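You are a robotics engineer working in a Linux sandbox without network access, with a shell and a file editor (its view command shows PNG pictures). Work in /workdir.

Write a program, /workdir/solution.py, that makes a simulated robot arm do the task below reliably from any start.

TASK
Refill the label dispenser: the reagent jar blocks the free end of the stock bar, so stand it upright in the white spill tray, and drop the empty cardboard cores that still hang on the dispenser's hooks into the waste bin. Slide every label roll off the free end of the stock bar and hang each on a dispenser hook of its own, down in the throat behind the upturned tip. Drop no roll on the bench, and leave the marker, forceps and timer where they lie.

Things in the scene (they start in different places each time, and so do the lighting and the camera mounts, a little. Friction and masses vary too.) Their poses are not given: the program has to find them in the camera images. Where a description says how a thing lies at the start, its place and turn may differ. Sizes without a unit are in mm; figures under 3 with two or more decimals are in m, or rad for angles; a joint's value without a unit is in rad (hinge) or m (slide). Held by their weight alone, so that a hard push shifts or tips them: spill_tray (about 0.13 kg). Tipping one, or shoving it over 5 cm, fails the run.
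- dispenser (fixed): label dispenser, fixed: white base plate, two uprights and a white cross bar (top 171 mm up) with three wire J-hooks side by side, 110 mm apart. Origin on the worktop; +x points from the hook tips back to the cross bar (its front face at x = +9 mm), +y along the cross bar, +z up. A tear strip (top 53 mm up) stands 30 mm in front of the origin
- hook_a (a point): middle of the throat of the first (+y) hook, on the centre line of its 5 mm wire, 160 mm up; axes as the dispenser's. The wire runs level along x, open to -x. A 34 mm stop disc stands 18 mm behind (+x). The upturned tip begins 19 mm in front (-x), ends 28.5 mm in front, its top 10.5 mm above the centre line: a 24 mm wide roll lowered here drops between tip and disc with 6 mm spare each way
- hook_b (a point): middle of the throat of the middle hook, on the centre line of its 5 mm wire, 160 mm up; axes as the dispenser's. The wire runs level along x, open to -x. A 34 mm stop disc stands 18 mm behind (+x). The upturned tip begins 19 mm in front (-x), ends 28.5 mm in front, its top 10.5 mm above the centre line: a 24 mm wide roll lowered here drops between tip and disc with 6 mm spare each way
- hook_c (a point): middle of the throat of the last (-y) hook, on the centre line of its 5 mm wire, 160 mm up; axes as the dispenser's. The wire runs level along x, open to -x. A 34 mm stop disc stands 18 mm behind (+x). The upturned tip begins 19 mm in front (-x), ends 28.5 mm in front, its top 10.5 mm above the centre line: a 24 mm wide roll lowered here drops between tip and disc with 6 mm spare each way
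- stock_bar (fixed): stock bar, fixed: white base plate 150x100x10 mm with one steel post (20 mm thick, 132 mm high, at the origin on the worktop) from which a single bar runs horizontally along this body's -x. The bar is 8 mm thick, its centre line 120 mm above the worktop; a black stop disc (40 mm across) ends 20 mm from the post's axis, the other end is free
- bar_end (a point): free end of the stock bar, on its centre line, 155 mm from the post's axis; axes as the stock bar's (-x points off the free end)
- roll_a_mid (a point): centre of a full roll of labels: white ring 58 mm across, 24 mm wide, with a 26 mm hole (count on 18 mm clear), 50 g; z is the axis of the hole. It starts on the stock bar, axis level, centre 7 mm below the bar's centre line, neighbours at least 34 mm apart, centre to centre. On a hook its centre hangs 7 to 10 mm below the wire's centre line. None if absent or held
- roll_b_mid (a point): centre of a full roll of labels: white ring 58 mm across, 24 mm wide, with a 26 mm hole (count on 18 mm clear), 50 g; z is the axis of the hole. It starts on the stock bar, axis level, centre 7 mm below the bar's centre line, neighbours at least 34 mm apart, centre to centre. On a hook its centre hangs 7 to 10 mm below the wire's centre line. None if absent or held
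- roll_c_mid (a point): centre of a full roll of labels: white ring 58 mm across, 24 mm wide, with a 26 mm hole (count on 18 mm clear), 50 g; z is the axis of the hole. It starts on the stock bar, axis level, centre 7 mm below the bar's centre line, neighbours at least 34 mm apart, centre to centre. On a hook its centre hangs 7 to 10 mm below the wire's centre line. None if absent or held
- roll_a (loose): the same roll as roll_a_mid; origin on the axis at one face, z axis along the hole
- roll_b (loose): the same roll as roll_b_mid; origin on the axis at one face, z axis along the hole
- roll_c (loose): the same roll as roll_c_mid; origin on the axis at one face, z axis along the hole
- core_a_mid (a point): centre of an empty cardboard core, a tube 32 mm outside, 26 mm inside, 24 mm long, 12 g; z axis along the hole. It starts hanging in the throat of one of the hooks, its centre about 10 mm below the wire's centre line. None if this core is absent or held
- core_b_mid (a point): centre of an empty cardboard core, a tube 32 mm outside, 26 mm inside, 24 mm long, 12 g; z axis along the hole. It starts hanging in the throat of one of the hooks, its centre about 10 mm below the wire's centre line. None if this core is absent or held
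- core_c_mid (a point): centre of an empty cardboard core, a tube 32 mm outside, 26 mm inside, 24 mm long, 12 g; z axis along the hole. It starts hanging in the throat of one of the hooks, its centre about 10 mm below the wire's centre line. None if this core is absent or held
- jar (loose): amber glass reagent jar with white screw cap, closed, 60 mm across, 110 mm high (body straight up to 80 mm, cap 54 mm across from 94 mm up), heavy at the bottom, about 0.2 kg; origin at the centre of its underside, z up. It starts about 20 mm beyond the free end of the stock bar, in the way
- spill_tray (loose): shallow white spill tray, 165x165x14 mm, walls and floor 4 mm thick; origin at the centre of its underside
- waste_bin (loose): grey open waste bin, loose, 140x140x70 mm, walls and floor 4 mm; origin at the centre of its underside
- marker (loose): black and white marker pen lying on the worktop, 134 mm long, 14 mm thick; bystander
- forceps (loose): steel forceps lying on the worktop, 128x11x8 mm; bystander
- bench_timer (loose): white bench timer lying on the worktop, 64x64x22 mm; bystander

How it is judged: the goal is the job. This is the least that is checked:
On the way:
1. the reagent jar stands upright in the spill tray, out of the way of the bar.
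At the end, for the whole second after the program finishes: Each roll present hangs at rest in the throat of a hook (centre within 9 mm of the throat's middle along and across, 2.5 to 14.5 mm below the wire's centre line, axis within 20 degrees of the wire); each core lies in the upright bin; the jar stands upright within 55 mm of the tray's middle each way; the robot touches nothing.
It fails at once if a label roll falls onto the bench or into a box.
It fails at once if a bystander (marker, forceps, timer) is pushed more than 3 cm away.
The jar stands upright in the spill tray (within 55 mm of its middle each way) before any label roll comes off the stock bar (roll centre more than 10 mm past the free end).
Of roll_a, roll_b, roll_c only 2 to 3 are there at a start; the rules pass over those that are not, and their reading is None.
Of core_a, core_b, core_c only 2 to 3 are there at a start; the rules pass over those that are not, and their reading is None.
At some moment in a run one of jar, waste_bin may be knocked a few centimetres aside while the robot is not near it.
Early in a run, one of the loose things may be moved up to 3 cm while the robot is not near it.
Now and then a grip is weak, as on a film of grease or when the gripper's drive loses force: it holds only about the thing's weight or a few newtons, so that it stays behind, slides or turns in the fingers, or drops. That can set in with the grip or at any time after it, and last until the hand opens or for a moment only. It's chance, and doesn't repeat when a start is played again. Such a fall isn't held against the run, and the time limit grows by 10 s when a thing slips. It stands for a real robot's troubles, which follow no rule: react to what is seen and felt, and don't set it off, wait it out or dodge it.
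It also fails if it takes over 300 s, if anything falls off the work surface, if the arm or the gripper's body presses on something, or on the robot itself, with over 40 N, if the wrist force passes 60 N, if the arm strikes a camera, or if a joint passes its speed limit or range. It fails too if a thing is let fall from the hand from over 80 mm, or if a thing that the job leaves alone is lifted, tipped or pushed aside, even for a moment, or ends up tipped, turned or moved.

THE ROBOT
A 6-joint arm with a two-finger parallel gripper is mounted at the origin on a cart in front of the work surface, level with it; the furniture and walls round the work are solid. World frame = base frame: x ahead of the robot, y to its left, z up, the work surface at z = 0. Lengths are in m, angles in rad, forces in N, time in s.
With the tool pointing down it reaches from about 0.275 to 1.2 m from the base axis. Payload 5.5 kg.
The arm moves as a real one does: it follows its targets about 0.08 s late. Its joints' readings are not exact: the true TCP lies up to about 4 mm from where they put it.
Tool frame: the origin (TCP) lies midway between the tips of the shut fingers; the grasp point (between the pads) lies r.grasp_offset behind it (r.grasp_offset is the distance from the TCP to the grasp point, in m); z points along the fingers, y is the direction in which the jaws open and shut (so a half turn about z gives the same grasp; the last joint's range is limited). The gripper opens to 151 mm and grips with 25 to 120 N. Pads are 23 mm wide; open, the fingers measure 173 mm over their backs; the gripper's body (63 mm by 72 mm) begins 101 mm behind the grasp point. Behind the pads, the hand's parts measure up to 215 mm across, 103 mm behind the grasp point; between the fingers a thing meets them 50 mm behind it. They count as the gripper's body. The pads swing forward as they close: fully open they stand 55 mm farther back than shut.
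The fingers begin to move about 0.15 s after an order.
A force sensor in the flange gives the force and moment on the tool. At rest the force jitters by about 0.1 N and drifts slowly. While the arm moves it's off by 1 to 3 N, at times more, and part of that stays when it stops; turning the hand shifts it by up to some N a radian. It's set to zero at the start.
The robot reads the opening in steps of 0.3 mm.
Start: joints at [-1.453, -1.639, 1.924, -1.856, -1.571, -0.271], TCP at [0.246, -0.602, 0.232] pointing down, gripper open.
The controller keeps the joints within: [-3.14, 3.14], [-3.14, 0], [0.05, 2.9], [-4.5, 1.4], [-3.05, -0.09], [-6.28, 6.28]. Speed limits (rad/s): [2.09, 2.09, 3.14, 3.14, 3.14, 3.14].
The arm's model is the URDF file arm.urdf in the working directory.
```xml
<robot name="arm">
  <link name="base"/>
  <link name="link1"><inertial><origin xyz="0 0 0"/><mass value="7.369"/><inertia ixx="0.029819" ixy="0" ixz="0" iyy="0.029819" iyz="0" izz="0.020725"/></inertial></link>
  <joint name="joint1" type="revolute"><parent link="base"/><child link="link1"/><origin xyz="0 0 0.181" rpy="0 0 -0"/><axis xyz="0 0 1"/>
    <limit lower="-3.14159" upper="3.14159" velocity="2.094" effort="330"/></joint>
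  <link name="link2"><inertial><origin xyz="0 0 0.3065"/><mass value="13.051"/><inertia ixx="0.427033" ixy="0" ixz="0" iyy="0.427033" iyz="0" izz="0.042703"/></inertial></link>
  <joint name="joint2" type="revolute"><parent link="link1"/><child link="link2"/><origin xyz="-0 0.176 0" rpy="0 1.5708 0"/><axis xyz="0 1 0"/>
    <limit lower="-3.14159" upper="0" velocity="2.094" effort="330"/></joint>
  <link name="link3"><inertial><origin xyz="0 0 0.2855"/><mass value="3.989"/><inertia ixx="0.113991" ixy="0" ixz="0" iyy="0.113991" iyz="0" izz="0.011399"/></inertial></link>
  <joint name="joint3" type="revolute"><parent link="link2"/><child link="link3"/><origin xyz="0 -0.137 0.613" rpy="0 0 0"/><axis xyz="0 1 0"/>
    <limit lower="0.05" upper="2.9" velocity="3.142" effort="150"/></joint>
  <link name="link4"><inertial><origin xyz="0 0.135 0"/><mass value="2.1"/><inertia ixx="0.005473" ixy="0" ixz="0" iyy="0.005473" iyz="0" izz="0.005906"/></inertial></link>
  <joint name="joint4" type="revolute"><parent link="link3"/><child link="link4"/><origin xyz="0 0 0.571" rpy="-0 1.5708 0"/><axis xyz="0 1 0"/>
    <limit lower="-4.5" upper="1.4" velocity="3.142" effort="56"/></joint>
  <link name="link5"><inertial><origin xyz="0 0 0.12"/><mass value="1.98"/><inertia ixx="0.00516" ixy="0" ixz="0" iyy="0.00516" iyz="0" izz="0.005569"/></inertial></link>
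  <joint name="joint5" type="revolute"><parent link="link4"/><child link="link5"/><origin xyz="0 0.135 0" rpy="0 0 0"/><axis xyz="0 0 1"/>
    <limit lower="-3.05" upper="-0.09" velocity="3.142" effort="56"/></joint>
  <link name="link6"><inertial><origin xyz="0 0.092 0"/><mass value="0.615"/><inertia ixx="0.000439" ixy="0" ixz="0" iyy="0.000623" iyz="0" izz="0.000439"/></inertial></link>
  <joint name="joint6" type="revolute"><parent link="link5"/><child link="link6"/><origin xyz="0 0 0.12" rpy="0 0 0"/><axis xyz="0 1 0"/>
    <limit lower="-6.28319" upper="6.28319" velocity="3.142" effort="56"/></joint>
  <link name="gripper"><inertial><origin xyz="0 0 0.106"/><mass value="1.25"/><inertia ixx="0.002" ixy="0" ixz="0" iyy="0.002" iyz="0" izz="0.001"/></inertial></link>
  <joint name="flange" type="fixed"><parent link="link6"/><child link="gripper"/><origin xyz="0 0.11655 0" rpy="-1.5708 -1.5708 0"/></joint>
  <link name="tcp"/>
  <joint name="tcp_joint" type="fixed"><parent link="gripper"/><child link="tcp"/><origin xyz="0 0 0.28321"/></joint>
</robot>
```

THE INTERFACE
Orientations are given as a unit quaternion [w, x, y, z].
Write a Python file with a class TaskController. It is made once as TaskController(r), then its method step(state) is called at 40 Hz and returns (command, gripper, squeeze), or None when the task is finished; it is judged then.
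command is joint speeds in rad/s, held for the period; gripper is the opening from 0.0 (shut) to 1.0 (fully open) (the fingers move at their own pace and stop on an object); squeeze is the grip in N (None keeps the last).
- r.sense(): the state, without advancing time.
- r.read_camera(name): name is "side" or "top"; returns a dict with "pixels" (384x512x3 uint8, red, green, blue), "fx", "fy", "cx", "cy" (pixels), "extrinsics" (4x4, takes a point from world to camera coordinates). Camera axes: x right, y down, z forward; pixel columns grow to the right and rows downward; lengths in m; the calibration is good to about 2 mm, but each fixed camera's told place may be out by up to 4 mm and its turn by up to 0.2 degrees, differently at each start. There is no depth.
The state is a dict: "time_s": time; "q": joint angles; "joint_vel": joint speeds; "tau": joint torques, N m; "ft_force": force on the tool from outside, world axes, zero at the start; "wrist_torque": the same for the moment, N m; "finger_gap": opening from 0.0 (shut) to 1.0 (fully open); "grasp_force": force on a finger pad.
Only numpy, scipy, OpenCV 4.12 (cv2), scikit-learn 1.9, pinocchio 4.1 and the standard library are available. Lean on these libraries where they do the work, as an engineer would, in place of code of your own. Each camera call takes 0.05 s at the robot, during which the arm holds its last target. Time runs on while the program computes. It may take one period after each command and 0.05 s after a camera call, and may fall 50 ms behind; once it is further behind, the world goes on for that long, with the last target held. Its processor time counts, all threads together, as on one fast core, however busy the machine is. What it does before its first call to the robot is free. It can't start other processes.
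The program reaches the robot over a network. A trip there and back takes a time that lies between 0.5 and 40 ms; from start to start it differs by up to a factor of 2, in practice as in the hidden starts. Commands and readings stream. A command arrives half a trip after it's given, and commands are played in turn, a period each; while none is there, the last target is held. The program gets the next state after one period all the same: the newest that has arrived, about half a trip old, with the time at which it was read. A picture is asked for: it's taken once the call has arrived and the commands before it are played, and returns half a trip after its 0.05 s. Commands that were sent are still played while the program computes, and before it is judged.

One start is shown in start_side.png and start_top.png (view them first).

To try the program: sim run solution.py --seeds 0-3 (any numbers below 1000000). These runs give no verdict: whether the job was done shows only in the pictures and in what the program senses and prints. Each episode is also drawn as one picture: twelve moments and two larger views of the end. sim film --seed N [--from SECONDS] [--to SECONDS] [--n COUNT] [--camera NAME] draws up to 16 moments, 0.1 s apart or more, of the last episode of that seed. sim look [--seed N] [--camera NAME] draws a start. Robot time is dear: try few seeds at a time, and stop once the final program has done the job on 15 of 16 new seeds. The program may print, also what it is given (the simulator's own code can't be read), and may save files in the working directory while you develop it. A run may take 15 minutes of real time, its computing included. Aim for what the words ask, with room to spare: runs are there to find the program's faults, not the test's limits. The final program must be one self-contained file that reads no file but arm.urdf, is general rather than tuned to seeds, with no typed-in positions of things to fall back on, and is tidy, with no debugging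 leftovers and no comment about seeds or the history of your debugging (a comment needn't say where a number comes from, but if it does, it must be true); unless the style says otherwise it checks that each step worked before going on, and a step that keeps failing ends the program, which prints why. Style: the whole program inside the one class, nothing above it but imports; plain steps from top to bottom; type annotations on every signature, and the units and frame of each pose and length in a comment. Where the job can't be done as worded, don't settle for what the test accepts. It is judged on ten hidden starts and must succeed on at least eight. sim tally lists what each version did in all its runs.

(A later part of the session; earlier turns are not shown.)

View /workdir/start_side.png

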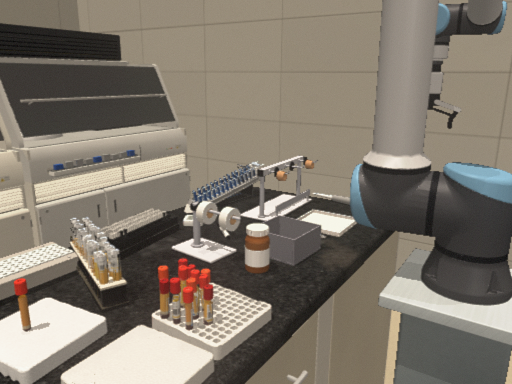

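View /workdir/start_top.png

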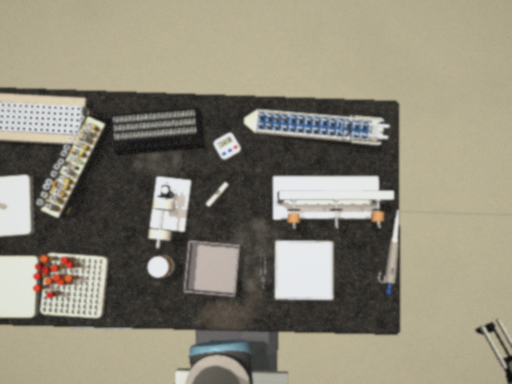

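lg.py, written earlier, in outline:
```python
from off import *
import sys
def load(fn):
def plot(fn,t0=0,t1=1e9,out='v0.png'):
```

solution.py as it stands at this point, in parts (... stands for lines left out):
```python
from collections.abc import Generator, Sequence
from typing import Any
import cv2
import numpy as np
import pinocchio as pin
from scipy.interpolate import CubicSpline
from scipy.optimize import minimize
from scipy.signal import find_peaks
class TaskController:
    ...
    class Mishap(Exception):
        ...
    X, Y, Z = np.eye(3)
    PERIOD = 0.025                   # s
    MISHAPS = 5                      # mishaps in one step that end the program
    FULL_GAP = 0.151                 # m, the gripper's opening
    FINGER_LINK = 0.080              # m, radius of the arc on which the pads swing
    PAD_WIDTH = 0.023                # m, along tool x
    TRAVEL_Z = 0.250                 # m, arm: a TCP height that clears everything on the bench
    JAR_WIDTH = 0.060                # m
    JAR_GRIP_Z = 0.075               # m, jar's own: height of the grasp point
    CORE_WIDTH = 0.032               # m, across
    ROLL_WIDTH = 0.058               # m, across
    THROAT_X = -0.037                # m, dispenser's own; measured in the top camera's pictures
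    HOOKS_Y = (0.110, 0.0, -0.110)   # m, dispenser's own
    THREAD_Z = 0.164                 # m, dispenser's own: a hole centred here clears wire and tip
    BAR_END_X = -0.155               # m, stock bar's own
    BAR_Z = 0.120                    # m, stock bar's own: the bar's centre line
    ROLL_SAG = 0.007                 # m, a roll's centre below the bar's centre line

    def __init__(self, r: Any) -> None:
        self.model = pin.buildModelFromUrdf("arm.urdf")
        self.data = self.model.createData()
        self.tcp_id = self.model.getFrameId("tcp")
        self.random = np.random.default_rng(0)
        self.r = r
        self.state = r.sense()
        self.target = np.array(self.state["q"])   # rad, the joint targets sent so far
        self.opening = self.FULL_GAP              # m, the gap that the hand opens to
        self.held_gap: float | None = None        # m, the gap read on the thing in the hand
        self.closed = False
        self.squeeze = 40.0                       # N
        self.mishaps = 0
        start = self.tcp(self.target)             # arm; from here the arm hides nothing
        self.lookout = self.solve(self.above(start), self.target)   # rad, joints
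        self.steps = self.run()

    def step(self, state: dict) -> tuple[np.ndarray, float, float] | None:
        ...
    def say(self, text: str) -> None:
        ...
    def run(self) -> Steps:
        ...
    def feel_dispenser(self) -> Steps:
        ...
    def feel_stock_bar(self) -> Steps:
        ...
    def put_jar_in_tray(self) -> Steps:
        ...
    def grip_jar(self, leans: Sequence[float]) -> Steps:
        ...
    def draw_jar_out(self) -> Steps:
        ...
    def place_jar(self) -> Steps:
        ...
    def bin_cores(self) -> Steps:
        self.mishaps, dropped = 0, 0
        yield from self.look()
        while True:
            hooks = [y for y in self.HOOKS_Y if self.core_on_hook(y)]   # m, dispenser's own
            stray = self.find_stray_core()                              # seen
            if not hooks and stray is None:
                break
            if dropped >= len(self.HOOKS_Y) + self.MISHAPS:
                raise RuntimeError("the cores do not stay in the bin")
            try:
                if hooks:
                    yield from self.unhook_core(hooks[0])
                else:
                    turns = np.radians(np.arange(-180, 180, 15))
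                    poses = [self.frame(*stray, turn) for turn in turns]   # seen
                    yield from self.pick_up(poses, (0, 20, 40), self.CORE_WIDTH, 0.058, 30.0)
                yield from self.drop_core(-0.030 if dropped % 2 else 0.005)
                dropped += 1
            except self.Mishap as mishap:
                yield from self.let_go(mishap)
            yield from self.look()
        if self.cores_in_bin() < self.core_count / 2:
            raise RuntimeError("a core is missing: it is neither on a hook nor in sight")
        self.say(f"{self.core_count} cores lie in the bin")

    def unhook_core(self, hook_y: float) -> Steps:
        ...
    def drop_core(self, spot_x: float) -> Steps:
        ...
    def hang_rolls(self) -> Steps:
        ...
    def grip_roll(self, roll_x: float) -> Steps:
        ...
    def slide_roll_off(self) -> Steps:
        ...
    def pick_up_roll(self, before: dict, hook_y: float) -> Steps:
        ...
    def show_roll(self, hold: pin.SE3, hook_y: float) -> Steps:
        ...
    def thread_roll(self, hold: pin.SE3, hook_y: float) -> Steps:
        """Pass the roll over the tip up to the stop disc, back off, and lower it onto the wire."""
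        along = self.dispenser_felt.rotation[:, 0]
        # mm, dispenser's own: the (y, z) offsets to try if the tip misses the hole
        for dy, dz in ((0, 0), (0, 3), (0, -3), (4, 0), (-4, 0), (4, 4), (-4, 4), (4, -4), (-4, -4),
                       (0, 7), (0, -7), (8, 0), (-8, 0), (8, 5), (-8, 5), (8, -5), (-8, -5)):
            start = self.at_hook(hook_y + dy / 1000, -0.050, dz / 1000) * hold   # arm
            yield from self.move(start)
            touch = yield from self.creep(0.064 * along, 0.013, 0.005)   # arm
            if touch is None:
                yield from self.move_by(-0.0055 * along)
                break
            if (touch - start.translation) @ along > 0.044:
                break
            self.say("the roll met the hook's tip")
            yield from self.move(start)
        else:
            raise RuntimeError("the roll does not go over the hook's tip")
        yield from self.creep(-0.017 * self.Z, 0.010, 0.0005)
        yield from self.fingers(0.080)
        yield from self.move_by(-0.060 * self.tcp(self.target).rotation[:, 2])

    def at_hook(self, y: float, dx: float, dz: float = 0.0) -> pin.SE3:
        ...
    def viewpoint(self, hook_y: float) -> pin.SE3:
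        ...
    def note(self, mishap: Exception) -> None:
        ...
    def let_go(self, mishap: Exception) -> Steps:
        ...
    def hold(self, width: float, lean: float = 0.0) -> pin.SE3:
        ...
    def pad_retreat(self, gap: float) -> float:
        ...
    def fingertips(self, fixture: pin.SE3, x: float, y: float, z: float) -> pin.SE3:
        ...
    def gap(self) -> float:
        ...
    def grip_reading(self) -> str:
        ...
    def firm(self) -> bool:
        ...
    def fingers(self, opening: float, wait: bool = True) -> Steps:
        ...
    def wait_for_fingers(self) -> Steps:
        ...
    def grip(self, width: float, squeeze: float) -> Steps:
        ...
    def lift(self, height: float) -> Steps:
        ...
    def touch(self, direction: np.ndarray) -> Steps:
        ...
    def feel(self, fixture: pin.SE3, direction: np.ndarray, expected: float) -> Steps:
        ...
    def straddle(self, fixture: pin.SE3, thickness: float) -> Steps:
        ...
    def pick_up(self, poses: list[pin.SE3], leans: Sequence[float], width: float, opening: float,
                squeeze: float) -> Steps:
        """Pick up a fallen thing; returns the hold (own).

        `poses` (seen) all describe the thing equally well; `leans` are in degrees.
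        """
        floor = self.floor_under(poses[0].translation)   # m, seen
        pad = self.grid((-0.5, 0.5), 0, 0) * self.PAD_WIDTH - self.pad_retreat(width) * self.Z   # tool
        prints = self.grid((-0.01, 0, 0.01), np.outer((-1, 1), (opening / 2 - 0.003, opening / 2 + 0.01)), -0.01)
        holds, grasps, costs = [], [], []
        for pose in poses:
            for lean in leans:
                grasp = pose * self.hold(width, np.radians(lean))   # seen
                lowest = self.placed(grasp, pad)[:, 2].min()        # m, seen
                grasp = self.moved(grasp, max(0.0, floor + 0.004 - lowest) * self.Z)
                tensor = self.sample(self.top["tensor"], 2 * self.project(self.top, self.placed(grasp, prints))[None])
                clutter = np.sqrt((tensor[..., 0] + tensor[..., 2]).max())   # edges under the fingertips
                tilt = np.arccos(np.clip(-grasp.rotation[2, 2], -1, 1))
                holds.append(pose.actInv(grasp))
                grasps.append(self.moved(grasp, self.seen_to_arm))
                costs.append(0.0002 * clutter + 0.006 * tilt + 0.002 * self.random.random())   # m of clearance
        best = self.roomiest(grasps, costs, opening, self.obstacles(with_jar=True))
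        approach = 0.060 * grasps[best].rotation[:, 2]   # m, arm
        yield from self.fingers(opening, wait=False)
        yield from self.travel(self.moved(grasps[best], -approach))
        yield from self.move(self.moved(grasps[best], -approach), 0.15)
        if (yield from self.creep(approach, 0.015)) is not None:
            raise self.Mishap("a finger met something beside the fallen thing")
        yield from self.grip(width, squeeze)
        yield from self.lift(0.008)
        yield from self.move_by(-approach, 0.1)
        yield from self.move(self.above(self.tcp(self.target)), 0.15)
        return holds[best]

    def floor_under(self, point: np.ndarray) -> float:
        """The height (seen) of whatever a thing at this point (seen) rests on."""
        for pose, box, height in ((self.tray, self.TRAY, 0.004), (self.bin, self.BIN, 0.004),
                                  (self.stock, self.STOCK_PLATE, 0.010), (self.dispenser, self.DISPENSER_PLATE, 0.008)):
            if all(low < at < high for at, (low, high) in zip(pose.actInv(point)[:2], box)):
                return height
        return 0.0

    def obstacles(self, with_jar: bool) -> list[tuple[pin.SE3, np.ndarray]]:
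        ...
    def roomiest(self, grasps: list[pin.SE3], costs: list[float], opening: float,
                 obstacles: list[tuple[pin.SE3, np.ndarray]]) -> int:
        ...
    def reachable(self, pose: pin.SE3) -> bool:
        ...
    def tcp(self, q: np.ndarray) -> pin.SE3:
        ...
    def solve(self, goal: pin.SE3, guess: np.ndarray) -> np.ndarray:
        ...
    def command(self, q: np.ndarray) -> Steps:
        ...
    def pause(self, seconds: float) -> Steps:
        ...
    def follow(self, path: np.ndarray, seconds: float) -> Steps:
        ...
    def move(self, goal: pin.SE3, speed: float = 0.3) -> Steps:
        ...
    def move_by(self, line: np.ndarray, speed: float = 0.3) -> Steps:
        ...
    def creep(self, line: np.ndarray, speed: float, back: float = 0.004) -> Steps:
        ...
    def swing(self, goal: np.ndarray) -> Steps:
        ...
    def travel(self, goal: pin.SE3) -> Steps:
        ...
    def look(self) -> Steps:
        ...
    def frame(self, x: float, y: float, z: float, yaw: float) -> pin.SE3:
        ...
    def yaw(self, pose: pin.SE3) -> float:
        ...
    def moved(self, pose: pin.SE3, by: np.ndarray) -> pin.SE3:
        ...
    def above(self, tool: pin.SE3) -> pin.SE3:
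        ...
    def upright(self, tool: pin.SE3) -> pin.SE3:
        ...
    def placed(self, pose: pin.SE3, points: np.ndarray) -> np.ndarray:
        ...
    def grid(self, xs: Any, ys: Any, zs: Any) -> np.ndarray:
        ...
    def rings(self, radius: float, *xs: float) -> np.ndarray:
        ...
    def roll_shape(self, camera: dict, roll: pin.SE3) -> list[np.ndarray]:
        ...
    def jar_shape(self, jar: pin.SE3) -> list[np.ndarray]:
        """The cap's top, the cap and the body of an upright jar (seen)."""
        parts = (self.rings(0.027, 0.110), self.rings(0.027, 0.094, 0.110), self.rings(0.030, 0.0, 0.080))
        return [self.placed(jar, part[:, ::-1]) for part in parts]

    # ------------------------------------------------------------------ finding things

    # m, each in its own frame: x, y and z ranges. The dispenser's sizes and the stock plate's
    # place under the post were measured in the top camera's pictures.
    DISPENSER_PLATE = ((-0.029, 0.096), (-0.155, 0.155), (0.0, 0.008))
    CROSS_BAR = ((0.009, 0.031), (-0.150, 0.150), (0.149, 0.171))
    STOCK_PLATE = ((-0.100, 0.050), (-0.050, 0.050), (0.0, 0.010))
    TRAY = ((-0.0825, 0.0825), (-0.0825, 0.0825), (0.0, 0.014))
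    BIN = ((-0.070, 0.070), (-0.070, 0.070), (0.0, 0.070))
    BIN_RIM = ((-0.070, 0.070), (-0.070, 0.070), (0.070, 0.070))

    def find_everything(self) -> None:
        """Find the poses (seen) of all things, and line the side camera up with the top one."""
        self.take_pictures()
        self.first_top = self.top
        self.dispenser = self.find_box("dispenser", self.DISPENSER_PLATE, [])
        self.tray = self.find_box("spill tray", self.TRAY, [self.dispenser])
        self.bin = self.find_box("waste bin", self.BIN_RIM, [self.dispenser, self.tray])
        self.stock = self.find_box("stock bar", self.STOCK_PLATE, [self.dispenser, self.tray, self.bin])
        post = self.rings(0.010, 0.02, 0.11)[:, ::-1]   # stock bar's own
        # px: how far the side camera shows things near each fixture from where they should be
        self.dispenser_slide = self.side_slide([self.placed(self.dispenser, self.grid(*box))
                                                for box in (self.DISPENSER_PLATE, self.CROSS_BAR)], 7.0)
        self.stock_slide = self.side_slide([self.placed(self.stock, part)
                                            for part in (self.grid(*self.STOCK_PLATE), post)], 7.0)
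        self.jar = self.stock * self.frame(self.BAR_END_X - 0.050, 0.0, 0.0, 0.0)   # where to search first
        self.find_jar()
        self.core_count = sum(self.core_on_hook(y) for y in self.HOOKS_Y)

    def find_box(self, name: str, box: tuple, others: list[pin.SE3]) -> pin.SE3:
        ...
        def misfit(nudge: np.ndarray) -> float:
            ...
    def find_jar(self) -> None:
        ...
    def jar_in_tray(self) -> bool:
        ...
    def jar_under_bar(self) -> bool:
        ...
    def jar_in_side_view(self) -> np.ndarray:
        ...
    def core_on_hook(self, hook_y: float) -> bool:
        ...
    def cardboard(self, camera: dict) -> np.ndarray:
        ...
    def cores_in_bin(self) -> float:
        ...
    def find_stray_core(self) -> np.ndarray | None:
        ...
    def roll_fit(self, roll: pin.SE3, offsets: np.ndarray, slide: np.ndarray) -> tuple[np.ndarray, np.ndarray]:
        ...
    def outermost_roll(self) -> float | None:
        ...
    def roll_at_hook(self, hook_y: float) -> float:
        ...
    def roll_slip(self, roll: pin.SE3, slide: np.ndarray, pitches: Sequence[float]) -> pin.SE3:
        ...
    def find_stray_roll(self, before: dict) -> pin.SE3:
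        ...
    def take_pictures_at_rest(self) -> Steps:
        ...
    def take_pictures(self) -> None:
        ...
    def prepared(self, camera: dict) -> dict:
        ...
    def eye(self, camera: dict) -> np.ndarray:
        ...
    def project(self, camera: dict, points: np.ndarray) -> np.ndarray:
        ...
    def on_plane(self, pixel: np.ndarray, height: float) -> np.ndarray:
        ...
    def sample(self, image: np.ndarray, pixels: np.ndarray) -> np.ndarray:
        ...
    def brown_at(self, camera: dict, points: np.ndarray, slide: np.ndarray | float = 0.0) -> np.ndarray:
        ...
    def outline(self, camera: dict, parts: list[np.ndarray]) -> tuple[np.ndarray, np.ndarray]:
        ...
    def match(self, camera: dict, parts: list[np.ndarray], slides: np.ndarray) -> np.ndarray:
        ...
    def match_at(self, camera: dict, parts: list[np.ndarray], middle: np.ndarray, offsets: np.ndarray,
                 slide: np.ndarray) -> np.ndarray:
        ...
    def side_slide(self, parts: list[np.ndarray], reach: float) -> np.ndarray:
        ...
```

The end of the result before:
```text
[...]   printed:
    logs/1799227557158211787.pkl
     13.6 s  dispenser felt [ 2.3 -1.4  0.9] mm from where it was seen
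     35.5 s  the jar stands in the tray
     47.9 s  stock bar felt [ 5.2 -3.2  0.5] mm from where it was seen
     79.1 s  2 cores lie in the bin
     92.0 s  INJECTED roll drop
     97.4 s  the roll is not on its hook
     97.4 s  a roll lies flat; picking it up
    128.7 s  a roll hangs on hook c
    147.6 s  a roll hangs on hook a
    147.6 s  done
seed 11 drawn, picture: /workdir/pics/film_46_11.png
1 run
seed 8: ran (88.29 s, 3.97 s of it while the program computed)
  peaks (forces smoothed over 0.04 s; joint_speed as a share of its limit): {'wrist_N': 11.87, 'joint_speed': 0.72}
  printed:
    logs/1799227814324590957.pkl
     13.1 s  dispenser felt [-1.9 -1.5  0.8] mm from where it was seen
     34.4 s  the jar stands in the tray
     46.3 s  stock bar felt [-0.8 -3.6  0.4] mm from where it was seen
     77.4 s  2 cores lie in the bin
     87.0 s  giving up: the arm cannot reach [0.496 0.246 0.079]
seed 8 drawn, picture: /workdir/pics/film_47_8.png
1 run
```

```bash
cd /workdir; python - <<'E'
from lg import *
tr=load('logs/1799227557158211787.pkl')[0];F=np.array([np.linalg.norm(x[0]['ft_force']) for x in tr]);p,_=find_peaks(F,height=13,distance=20)
for k in p: print(round(tr[k][0]['time_s'],1),tr[k][0]['ft_force'],tr[k+6][0]['ft_force'],tr[k][3].split('/')[2:5])
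E
```

View /workdir/pics/film_46_11.png

```text
7.8 [-6.569  2.253 14.595] [ 0.883  0.259 -0.02 ] ['feel', 'touch', 'creep']
24.3 [-5.866 -7.156 23.137] [-3.74  -3.64  11.329] ['grip_jar', 'grip', 'wait_for_fingers']
83.1 [-4.289 -3.479 16.993] [-2.336 -2.101  6.377] ['grip_roll', 'grip', 'wait_for_fingers']
108.6 [-4.489 12.071 16.352] [-3.219  6.775  6.05 ] ['pick_up_roll', 'pick_up', 'grip']
122.4 [-45.73   19.866  30.554] [-0.08   0.511  0.213] ['thread_roll', 'creep', 'move_by']
132.8 [-3.752 -3.263 17.549] [-1.306 -2.033  5.973] ['grip_roll', 'grip', 'wait_for_fingers']
```

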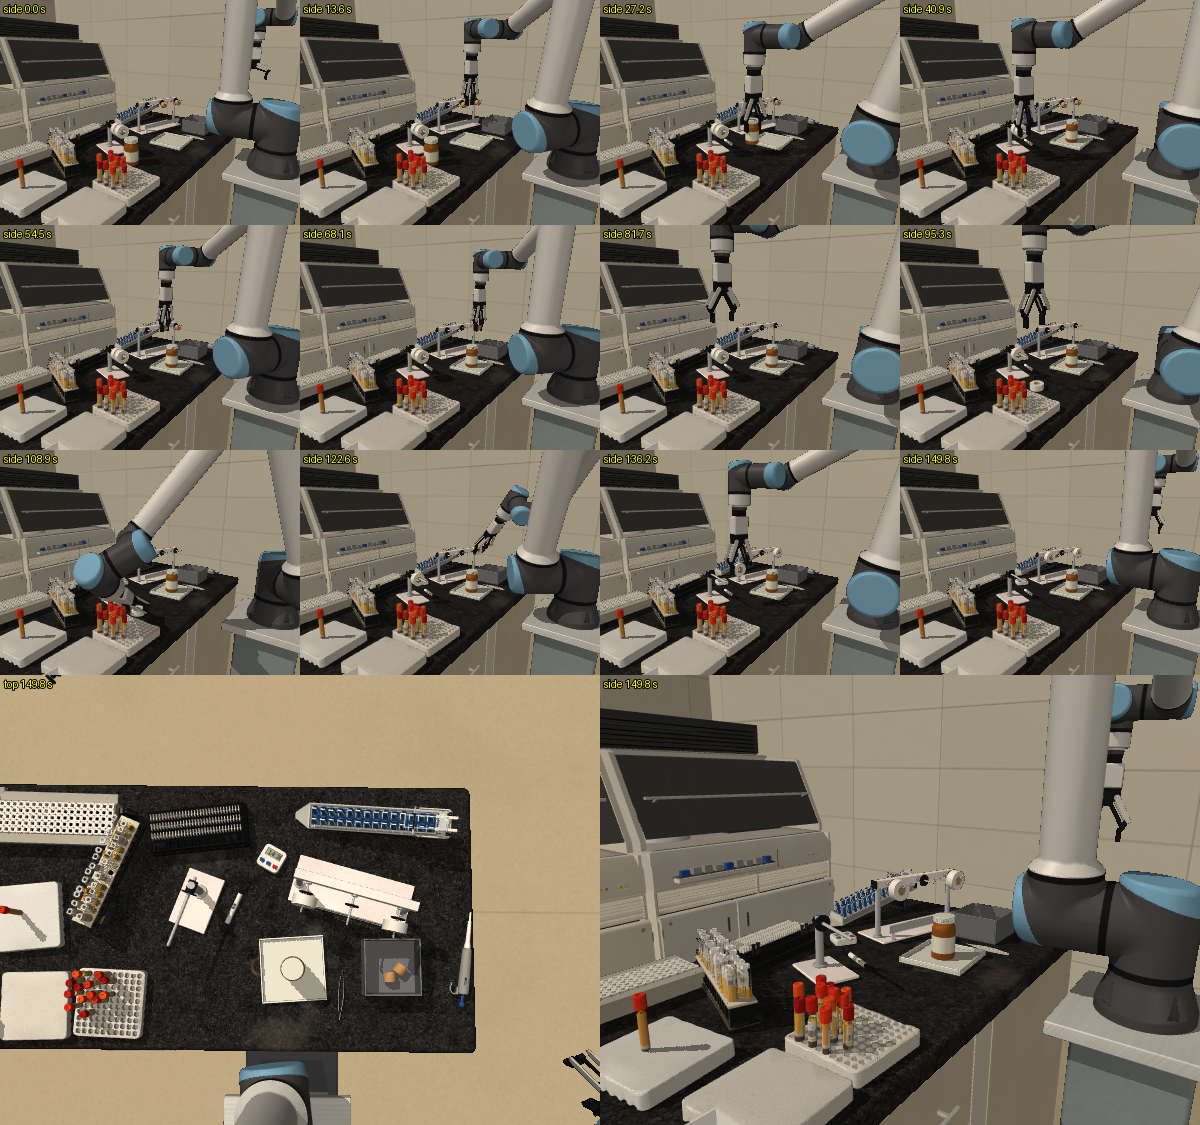

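```bash
cd /workdir; python - <<'E'
s=open('solution.py').read()
def rep(a,b,n=1):
    global s
    assert s.count(a)==n,(s.count(a),a); s=s.replace(a,b)
rep('''        along = self.dispenser_felt.rotation[:, 0]
''','''        along = self.dispenser_felt.rotation[:, 0]   # arm
        speed = 0.013 if hold.rotation[2, 2] < -0.97 else 0.006   # m/s; a leaning hand meets things harder
''')
rep("0.064 * along, 0.013, 0.005","0.064 * along, speed, 0.005")
rep("self.creep(-0.017 * self.Z, 0.010, 0.0005)","self.creep(-0.017 * self.Z, 0.008, 0.0005)")
i=s.index("        prints = self.grid("); j=s.index("        best = self.roomiest(grasps, costs, opening")
s=s[:i]+'''        tips = self.grid((-0.01, 0, 0.01), np.outer((-1, 1), (opening / 2 - 0.003, opening / 2 + 0.01)), -0.01)   # tool
        body = self.grid(0, np.linspace(-0.06, 0.06, 9), -np.arange(0.08, 0.26, 0.01))   # tool
        holds, grasps, costs = [], [], []   # own; arm; m of clearance
        for pose in poses:
            for lean in np.radians(leans):
                grasp = pose * self.hold(width, lean)          # seen
                lowest = self.placed(grasp, pad)[:, 2].min()   # m, seen
                grasp = self.moved(grasp, max(0.0, floor + 0.004 - lowest) * self.Z)
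                tilt = np.arccos(np.clip(-grasp.rotation[2, 2], -1, 1))   # rad, from straight down
                clutter = self.edges_under(grasp, tips).max() + 3 * tilt * self.edges_under(grasp, body).mean()
                holds.append(pose.actInv(grasp))
                grasps.append(self.moved(grasp, self.seen_to_arm))
                costs.append(0.0002 * clutter + 0.006 * tilt + 0.002 * self.random.random())   # retries differ
'''+s[j:]
rep('''    def floor_under(''','''    def edges_under(self, tool: pin.SE3, points: np.ndarray) -> np.ndarray:
        """The top picture's edge strength on the bench below points (tool) of a pose (seen)."""
        pixels = self.project(self.top, self.placed(tool, points) * [1, 1, 0])
        tensor = self.sample(self.top["tensor"], 2 * pixels[None] + 0.5)[0]
        return np.sqrt(tensor[:, 0] + tensor[:, 2])

    def floor_under(''')
rep('''        if self.cores_in_bin() < self.core_count / 2:
''','''        # Walls and other cores may hide much of a core, so one let go in the bin need only show a little.
        if self.cores_in_bin() < 0.3 * min(dropped, self.core_count) + 1.0 * max(self.core_count - dropped, 0):
''')
rep("+ 1.0 * max(","+ max(")
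i=s.index("    # m, each in its own frame: x, y and z ranges."); j=s.index("    def find_everything")
block=s[i:j]; s=s[:i]+s[j:]
rep("    def __init__(self, r: Any)", block+"    def __init__(self, r: Any)")
open('solution.py','w').write(s)
E
sed -n 1,420p solution.py; awk 'length>120' solution.py; wc -l solution.py
```

```text
from collections.abc import Generator, Sequence
from typing import Any

import cv2
import numpy as np
import pinocchio as pin
from scipy.interpolate import CubicSpline
from scipy.optimize import minimize
from scipy.signal import find_peaks


class TaskController:
    """Refills the label dispenser: jar into the tray, cores into the bin, rolls onto the hooks.

    Lengths are in m, angles in rad, forces in N and times in s throughout. The frames are:
      seen   the world frame as the top camera tells it
      arm    the world frame as the joint readings tell it, some mm off the seen one
      own    a thing's own frame; a roll's or a core's is at its centre, x along the hole
      tool   at the TCP, z along the fingers, y the way the jaws open
    The two world frames differ by more than the play in a roll's hole, so the dispenser and
    the stock bar are first seen and then felt with the fingertips.

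    The steps are generators that yield one joint speed command (rad/s) per period.
    """

    class Mishap(Exception):
        """A try went wrong in a way that a fresh look and a new try may mend."""

    Steps = Generator[np.ndarray, None, Any]
    X, Y, Z = np.eye(3)
    PERIOD = 0.025                   # s
    MISHAPS = 5                      # mishaps in one step that end the program

    FULL_GAP = 0.151                 # m, the gripper's opening
    FINGER_LINK = 0.080              # m, radius of the arc on which the pads swing
    PAD_WIDTH = 0.023                # m, along tool x
    TRAVEL_Z = 0.250                 # m, arm: a TCP height that clears everything on the bench

    JAR_WIDTH = 0.060                # m
    JAR_GRIP_Z = 0.075               # m, jar's own: height of the grasp point
    CORE_WIDTH = 0.032               # m, across
    ROLL_WIDTH = 0.058               # m, across

    THROAT_X = -0.037                # m, dispenser's own; measured in the top camera's pictures
    HOOKS_Y = (0.110, 0.0, -0.110)   # m, dispenser's own
    THREAD_Z = 0.164                 # m, dispenser's own: a hole centred here clears wire and tip
    BAR_END_X = -0.155               # m, stock bar's own
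    BAR_Z = 0.120                    # m, stock bar's own: the bar's centre line
    ROLL_SAG = 0.007                 # m, a roll's centre below the bar's centre line

    # m, each in its own frame: x, y and z ranges. The dispenser's sizes and the stock plate's
    # place under the post were measured in the top camera's pictures.
    DISPENSER_PLATE = ((-0.029, 0.096), (-0.155, 0.155), (0.0, 0.008))
    CROSS_BAR = ((0.009, 0.031), (-0.150, 0.150), (0.149, 0.171))
    STOCK_PLATE = ((-0.100, 0.050), (-0.050, 0.050), (0.0, 0.010))
    TRAY = ((-0.0825, 0.0825), (-0.0825, 0.0825), (0.0, 0.014))
    BIN = ((-0.070, 0.070), (-0.070, 0.070), (0.0, 0.070))
    BIN_RIM = ((-0.070, 0.070), (-0.070, 0.070), (0.070, 0.070))

    def __init__(self, r: Any) -> None:
        self.model = pin.buildModelFromUrdf("arm.urdf")
        self.data = self.model.createData()
        self.tcp_id = self.model.getFrameId("tcp")
        self.random = np.random.default_rng(0)
        self.r = r
        self.state = r.sense()
        self.target = np.array(self.state["q"])   # rad, the joint targets sent so far
        self.opening = self.FULL_GAP              # m, the gap that the hand opens to
        self.held_gap: float | None = None        # m, the gap read on the thing in the hand
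        self.closed = False
        self.squeeze = 40.0                       # N
        self.mishaps = 0
        start = self.tcp(self.target)             # arm; from here the arm hides nothing
        self.lookout = self.solve(self.above(start), self.target)   # rad, joints
        self.steps = self.run()

    def step(self, state: dict) -> tuple[np.ndarray, float, float] | None:
        self.state = state
        try:
            speeds = next(self.steps)
        except StopIteration:
            return None
        except (RuntimeError, self.Mishap) as problem:
            self.say(f"giving up: {problem}")
            return None
        return speeds, 0.0 if self.closed else self.opening / self.FULL_GAP, self.squeeze

    def say(self, text: str) -> None:
        print(f"{self.state['time_s']:5.1f} s  {text}")

    # ------------------------------------------------------------------ the job

    def run(self) -> Steps:
        self.find_everything()
        yield from self.feel_dispenser()
        yield from self.put_jar_in_tray()
        yield from self.feel_stock_bar()
        yield from self.bin_cores()
        yield from self.hang_rolls()
        if not self.jar_in_tray():
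            yield from self.put_jar_in_tray()
        self.say("done")

    def feel_dispenser(self) -> Steps:
        """Touch the cross bar's front and top and both sides of a hook's tip."""
        felt = self.dispenser.copy()   # arm: the dispenser's pose, bettered touch by touch
        yield from self.fingers(0.0, wait=False)
        # The TCP poses and the expected contacts below are in the dispenser's own frame.
        front = 0.009 - self.PAD_WIDTH / 2
        yield from self.travel(self.fingertips(felt, front - 0.014, 0.055, 0.155))
        yield from self.move(self.fingertips(felt, front - 0.014, 0.055, 0.155))
        felt = yield from self.feel(felt, self.X, front)
        yield from self.move_by(0.027 * self.Z)
        yield from self.move(self.fingertips(felt, 0.020, 0.055, 0.179))
        felt = yield from self.feel(felt, -self.Z, -0.171)
        yield from self.move_by(0.012 * self.Z)
        yield from self.fingers(0.030, wait=False)
        yield from self.move(self.fingertips(felt, self.THROAT_X - 0.033, 0.0, 0.187))
        yield from self.move(self.fingertips(felt, self.THROAT_X - 0.033, 0.0, 0.152))
        self.dispenser_felt = yield from self.straddle(felt, 0.005)
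        self.seen_to_arm = self.dispenser_felt.translation - self.dispenser.translation   # m
        self.say(f"dispenser felt {np.round(self.seen_to_arm * 1000, 1)} mm from where it was seen")

    def feel_stock_bar(self) -> Steps:
        """Touch both sides, the end and the top of the bar."""
        felt = self.moved(self.stock, self.seen_to_arm)   # arm: the stock bar's pose
        yield from self.fingers(0.030, wait=False)
        # The TCP poses and the expected contacts below are in the stock bar's own frame.
        end = self.BAR_END_X - self.PAD_WIDTH / 2
        yield from self.travel(self.fingertips(felt, self.BAR_END_X, 0.0, 0.105))
        yield from self.move(self.fingertips(felt, self.BAR_END_X, 0.0, 0.105))
        felt = yield from self.straddle(felt, 0.008)
        yield from self.move(self.fingertips(felt, end - 0.010, 0.0, 0.105))
        yield from self.fingers(0.0)
        felt = yield from self.feel(felt, self.X, end)
        yield from self.move_by(0.026 * self.Z)
        yield from self.move(self.fingertips(felt, self.BAR_END_X, 0.0, 0.131))
        self.stock_felt = yield from self.feel(felt, -self.Z, -(self.BAR_Z + 0.004))
        offset = self.stock_felt.translation - self.stock.translation   # m
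        self.say(f"stock bar felt {np.round(offset * 1000, 1)} mm from where it was seen")

    def put_jar_in_tray(self) -> Steps:
        self.mishaps = 0
        yield from self.look()
        for _ in range(self.MISHAPS + 1):
            if self.jar_in_tray():
                self.say("the jar stands in the tray")
                return
            try:
                if self.jar_under_bar():
                    yield from self.grip_jar((0, 15, 30, 45))
                    yield from self.draw_jar_out()
                else:
                    yield from self.grip_jar((0,))
                    yield from self.lift(0.045)
                    yield from self.place_jar()
            except self.Mishap as mishap:
                yield from self.let_go(mishap)
            yield from self.look()
        raise RuntimeError("the jar does not get into the tray")

    def grip_jar(self, leans: Sequence[float]) -> Steps:
        """Grip the jar with the roomiest turn of the hand and the roomiest lean (degrees)."""
        middle = self.jar.translation + self.seen_to_arm + self.JAR_GRIP_Z * self.Z   # arm
        grasps, costs = [], []   # arm; m of clearance
        for turn in np.radians(np.arange(-80, 91, 10)):
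            for lean in np.radians(leans):
                grasps.append(self.frame(*middle, self.yaw(self.stock) + turn) * self.hold(self.JAR_WIDTH, lean))
                costs.append(0.004 * (abs(turn) + lean))
        grasp = grasps[self.roomiest(grasps, costs, 0.090, self.obstacles(with_jar=False))]
        approach = 0.060 * grasp.rotation[:, 2]   # m, arm
        before = self.jar_in_side_view()          # px
        yield from self.fingers(0.090, wait=False)
        yield from self.travel(self.moved(grasp, -approach))
        yield from self.move(self.moved(grasp, -approach))
        yield from self.take_pictures_at_rest()
        if np.linalg.norm(self.jar_in_side_view() - before) > 2.0:
            raise self.Mishap("the jar has moved since the last look")
        if (yield from self.creep(approach, 0.015)) is not None:
            raise self.Mishap("a finger met something beside the jar")
        yield from self.grip(self.JAR_WIDTH, 50.0)

    def draw_jar_out(self) -> Steps:
        """Bring a jar that was knocked under the bar back out to where it can be lifted."""
        self.say("drawing the jar out from under the bar")
        clear = self.stock * self.frame(self.BAR_END_X - 0.052, 0.0, 0.0, 0.0)   # seen
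        yield from self.move_by(0.002 * self.Z)
        yield from self.creep(clear.translation - self.jar.translation, 0.02)
        yield from self.creep(-0.003 * self.Z, 0.006, 0.0)
        self.jar = clear
        yield from self.fingers(0.090)
        yield from self.move_by(-0.060 * self.tcp(self.target).rotation[:, 2])

    def place_jar(self) -> Steps:
        start = self.tcp(self.target)   # arm
        tray = self.frame(*(self.tray.translation + self.seen_to_arm), self.yaw(self.dispenser))
        goal = tray * self.moved(self.hold(self.JAR_WIDTH), (self.JAR_GRIP_Z + 0.004) * self.Z)   # arm
        path = np.linspace(self.jar.translation, self.tray.translation, 30)   # seen
        over_bin = np.linalg.norm(path - self.bin.translation, axis=1).min() < 0.15
        height = 0.110 if over_bin else 0.050   # m, of the jar's underside on the way
        clear_of_bar = -0.015 * self.stock.rotation[:, 0]   # m, arm
        try:
            yield from self.move(self.moved(start, (height - 0.045) * self.Z + clear_of_bar))
            yield from self.move(self.moved(goal, height * self.Z), 0.2)
            yield from self.move(self.moved(goal, 0.050 * self.Z))
            touch = yield from self.creep(-0.044 * self.Z, 0.015, 0.0)   # the jar may have slid down
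            if touch is None and (yield from self.creep(-0.012 * self.Z, 0.006, 0.0)) is None:
                self.say("the jar was not felt to meet the tray")
        finally:
            below_hand = self.tcp(self.state["q"]).translation - self.seen_to_arm   # seen
            self.jar = self.frame(*below_hand[:2], 0.0, 0.0)
        yield from self.fingers(0.090)

    def bin_cores(self) -> Steps:
        self.mishaps, dropped = 0, 0
        yield from self.look()
        while True:
            hooks = [y for y in self.HOOKS_Y if self.core_on_hook(y)]   # m, dispenser's own
            stray = self.find_stray_core()                              # seen
            if not hooks and stray is None:
                break
            if dropped >= len(self.HOOKS_Y) + self.MISHAPS:
                raise RuntimeError("the cores do not stay in the bin")
            try:
                if hooks:
                    yield from self.unhook_core(hooks[0])
                else:
                    turns = np.radians(np.arange(-180, 180, 15))
                    poses = [self.frame(*stray, turn) for turn in turns]   # seen
                    yield from self.pick_up(poses, (0, 20, 40), self.CORE_WIDTH, 0.058, 30.0)
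                yield from self.drop_core(-0.030 if dropped % 2 else 0.005)
                dropped += 1
            except self.Mishap as mishap:
                yield from self.let_go(mishap)
            yield from self.look()
        # Walls and other cores may hide much of a core, so one let go in the bin need only show a little.
        if self.cores_in_bin() < 0.3 * min(dropped, self.core_count) + max(self.core_count - dropped, 0):
            raise RuntimeError("a core is missing: it is neither on a hook nor in sight")
        self.say(f"{self.core_count} cores lie in the bin")

    def unhook_core(self, hook_y: float) -> Steps:
        """Take the core off the hook at hook_y (dispenser's own)."""
        core_z = 0.1495   # m, dispenser's own: the centre of a hanging core
        core = self.dispenser_felt * self.frame(self.THROAT_X - 0.002, hook_y, core_z, 0.0)   # arm
        grasp = core * self.hold(self.CORE_WIDTH)   # arm
        yield from self.fingers(0.052, wait=False)
        yield from self.travel(grasp)
        yield from self.move(grasp)
        yield from self.grip(self.CORE_WIDTH, 30.0)
        yield from self.lift(self.THREAD_Z - core_z)
        if (yield from self.creep(-0.048 * core.rotation[:, 0], 0.016)) is not None:
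            yield from self.move(self.moved(grasp, (self.THREAD_Z - core_z) * self.Z))
            raise self.Mishap("the core caught on the hook's tip")
        yield from self.move_by(-0.015 * core.rotation[:, 0])

    def drop_core(self, spot_x: float) -> Steps:
        """Lower the core into the bin at spot_x (bin's own) and let it go there."""
        while True:
            spot = self.moved(self.bin, self.seen_to_arm) * self.frame(spot_x, 0.0, 0.060, 0.0)   # arm
            release = spot * self.hold(self.CORE_WIDTH)   # arm
            if self.tcp(self.target).translation[2] > self.THREAD_Z:
                yield from self.travel(release)
            yield from self.move(self.moved(release, (self.THREAD_Z - 0.060) * self.Z), 0.25)
            yield from self.move(self.moved(release, 0.036 * self.Z))
            if (yield from self.creep(-0.036 * self.Z, 0.015)) is None:
                break
            self.note(self.Mishap("the hand met something on the way into the bin"))
            yield from self.look()
        yield from self.fingers(0.046)

    def hang_rolls(self) -> Steps:
        self.mishaps = 0
        filled: list[float] = []   # m, dispenser's own: y of the hooks that carry a roll
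        astray = False             # a roll is off the bar and on no hook
        before = self.top          # the last picture with no roll astray
        empty = {y: self.roll_at_hook(y) for y in self.HOOKS_Y}
        while astray or (roll_x := self.outermost_roll()) is not None:
            free = [y for y in self.HOOKS_Y if y not in filled]
            if not free:
                raise RuntimeError("there is no hook left for another roll")
            hook_y = free[-1] if astray else free[0]   # a leaning hand has most room at the last hook
            try:
                if astray:
                    hold = yield from self.pick_up_roll(before, hook_y)
                else:
                    before = self.top
                    hold = yield from self.grip_roll(roll_x)
                    astray = True
                    yield from self.slide_roll_off()
                hold = yield from self.show_roll(hold, hook_y)
                yield from self.thread_roll(hold, hook_y)
            except self.Mishap as mishap:
                yield from self.let_go(mishap)
            yield from self.look()
            if astray and self.roll_at_hook(hook_y) > max(0.35, empty[hook_y] + 0.07):
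                self.say(f"a roll hangs on hook {'abc'[self.HOOKS_Y.index(hook_y)]}")
                filled.append(hook_y)
                astray = False
            elif astray:
                self.note(self.Mishap("the roll is not on its hook"))
                now_x = self.outermost_roll()   # m, stock bar's own
                astray = now_x is None or now_x > roll_x + 0.015
        if len(filled) < 2:
            raise RuntimeError("fewer than two rolls were found")

    def grip_roll(self, roll_x: float) -> Steps:
        """Bring the roll at roll_x (stock bar's own) to the bar's end; returns the hold."""
        hold = self.hold(self.ROLL_WIDTH)   # roll's own
        grasp = self.stock_felt * self.frame(roll_x, 0.0, self.BAR_Z - self.ROLL_SAG, 0.0) * hold   # arm
        yield from self.fingers(0.080, wait=False)
        yield from self.travel(grasp)
        yield from self.move(grasp)
        yield from self.grip(self.ROLL_WIDTH, 40.0)
        yield from self.lift(self.ROLL_SAG)
        last = self.frame(max(min(roll_x, -0.130), -0.140), 0.0, self.BAR_Z, 0.0)   # stock bar's own
        yield from self.move(self.stock_felt * last * hold, 0.06)
        yield from self.take_pictures_at_rest()
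        slip = self.roll_slip(self.stock * last, self.stock_slide, (0,)).translation   # roll's own
        if not self.firm() or abs(slip[0]) > 0.007 or slip[2] < -0.005:
            yield from self.creep(-self.ROLL_SAG * self.Z, 0.012, 0.0)
            raise self.Mishap("the roll is loose in the fingers")
        return hold

    def slide_roll_off(self) -> Steps:
        yield from self.move_by(-0.052 * self.stock.rotation[:, 0], 0.08)
        yield from self.move_by((self.THREAD_Z - self.BAR_Z) * self.Z)

    def pick_up_roll(self, before: dict, hook_y: float) -> Steps:
        """Pick up a fallen roll so that it can go on the hook at hook_y; returns the hold."""
        roll = self.find_stray_roll(before)   # seen
        if abs(roll.rotation[2, 0]) > 0.5:
            self.say("a roll lies flat; picking it up")
            turns, leans = np.radians(np.arange(-180, 180, 15)), (30, 37, 45, 55, 65)
        else:
            self.say("a roll stands on its rim; picking it up")
            turns, leans = (0.0, np.pi), (0, 15, 30, 45)
        poses = [pin.SE3(pin.exp3(turn * self.Z) @ roll.rotation, roll.translation) for turn in turns]
        stations = (self.viewpoint(hook_y), self.at_hook(hook_y, -0.050))   # arm
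        leans = [lean for lean in leans
                 if all(self.reachable(s * self.hold(self.ROLL_WIDTH, np.radians(lean + 5))) for s in stations)]
        return (yield from self.pick_up(poses, leans, self.ROLL_WIDTH, 0.084, 50.0))

    def show_roll(self, hold: pin.SE3, hook_y: float) -> Steps:
        """Show the roll to the side camera; returns the hold (roll's own) as it is now."""
        roll = self.viewpoint(hook_y)   # arm
        if self.tcp(self.target).translation[2] > self.THREAD_Z:
            yield from self.travel(roll * hold)
        yield from self.move(roll * hold, 0.25)
        yield from self.take_pictures_at_rest()
        slip = self.roll_slip(self.moved(roll, -self.seen_to_arm), self.dispenser_slide, range(-42, 43, 7))
        if np.abs(slip.translation).max() < 0.0035 and np.allclose(slip.rotation, np.eye(3)):
            return hold
        pitch = np.degrees(pin.log3(slip.rotation)[1])
        self.say(f"the roll sits {np.round(slip.translation * 1000)} mm and {pitch:.0f} degrees off in the fingers")
        return slip.actInv(hold)

    def thread_roll(self, hold: pin.SE3, hook_y: float) -> Steps:
        """Pass the roll over the tip up to the stop disc, back off, and lower it onto the wire."""
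        along = self.dispenser_felt.rotation[:, 0]   # arm
        speed = 0.013 if hold.rotation[2, 2] < -0.97 else 0.006   # m/s; a leaning hand meets things harder
        # mm, dispenser's own: the (y, z) offsets to try if the tip misses the hole
        for dy, dz in ((0, 0), (0, 3), (0, -3), (4, 0), (-4, 0), (4, 4), (-4, 4), (4, -4), (-4, -4),
                       (0, 7), (0, -7), (8, 0), (-8, 0), (8, 5), (-8, 5), (8, -5), (-8, -5)):
            start = self.at_hook(hook_y + dy / 1000, -0.050, dz / 1000) * hold   # arm
            yield from self.move(start)
            touch = yield from self.creep(0.064 * along, speed, 0.005)   # arm
            if touch is None:
                yield from self.move_by(-0.0055 * along)
                break
            if (touch - start.translation) @ along > 0.044:
                break
            self.say("the roll met the hook's tip")
            yield from self.move(start)
        else:
            raise RuntimeError("the roll does not go over the hook's tip")
        yield from self.creep(-0.017 * self.Z, 0.008, 0.0005)
        yield from self.fingers(0.080)
        yield from self.move_by(-0.060 * self.tcp(self.target).rotation[:, 2])

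    def at_hook(self, y: float, dx: float, dz: float = 0.0) -> pin.SE3:
        """The pose (arm) of a roll in line with a hook, dx and dz off its threading place."""
        return self.dispenser_felt * self.frame(self.THROAT_X + dx, y, self.THREAD_Z + dz, 0.0)

    def viewpoint(self, hook_y: float) -> pin.SE3:
        """A roll's pose (arm) in front of a hook, its face half turned to the side camera."""
        place = self.at_hook(hook_y, -0.080).translation
        sight = place - self.eye(self.side)
        return self.frame(*place, np.arctan2(sight[1], sight[0]) + np.pi / 4)

    def note(self, mishap: Exception) -> None:
        self.say(str(mishap))
        self.mishaps += 1
        if self.mishaps > self.MISHAPS:
            raise RuntimeError(f"too many mishaps in one step, the last being: {mishap}")

    def let_go(self, mishap: Exception) -> Steps:
        """After a mishap, which leaves the hand empty or its load supported: open and back out."""
        yield from self.fingers(self.opening)
        self.note(mishap)
        yield from self.move_by(-0.040 * self.tcp(self.target).rotation[:, 2])

    # ------------------------------------------------------------------ gripping and feeling

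    def hold(self, width: float, lean: float = 0.0) -> pin.SE3:
        """The tool's pose (own) with the pads on a thing's origin, the hand leaning towards -x."""
        rotation = pin.rpy.rpyToMatrix(np.pi, -lean, 0.0)
        return pin.SE3(rotation, (self.r.grasp_offset + self.pad_retreat(width)) * rotation[:, 2])

    def pad_retreat(self, gap: float) -> float:
        """How far the pads stand back along tool z at this gap."""
        return self.FINGER_LINK - np.sqrt(self.FINGER_LINK ** 2 - gap ** 2 / 4)

    def fingertips(self, fixture: pin.SE3, x: float, y: float, z: float) -> pin.SE3:
        """The tool's pose (arm) pointing down at a place in a fixture's own frame."""
        return fixture * pin.SE3(pin.rpy.rpyToMatrix(np.pi, 0.0, 0.0), np.array([x, y, z]))

    def gap(self) -> float:
        return self.state["finger_gap"] * self.FULL_GAP

    def grip_reading(self) -> str:
            self.grid((-0.022, 0, 0.022), np.outer((-1, 1), half + np.arange(0, 0.03, 0.009)), tip - np.array([0.05, 0.06])),
                if np.all(q > self.model.lowerPositionLimit + 0.05) and np.all(q < self.model.upperPositionLimit - 0.05):
                            for patch in (self.grid(0, (-0.005, 0, 0.005), (-0.003, -0.006, -0.009)), self.rings(0.021, 0)))
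967 solution.py
```

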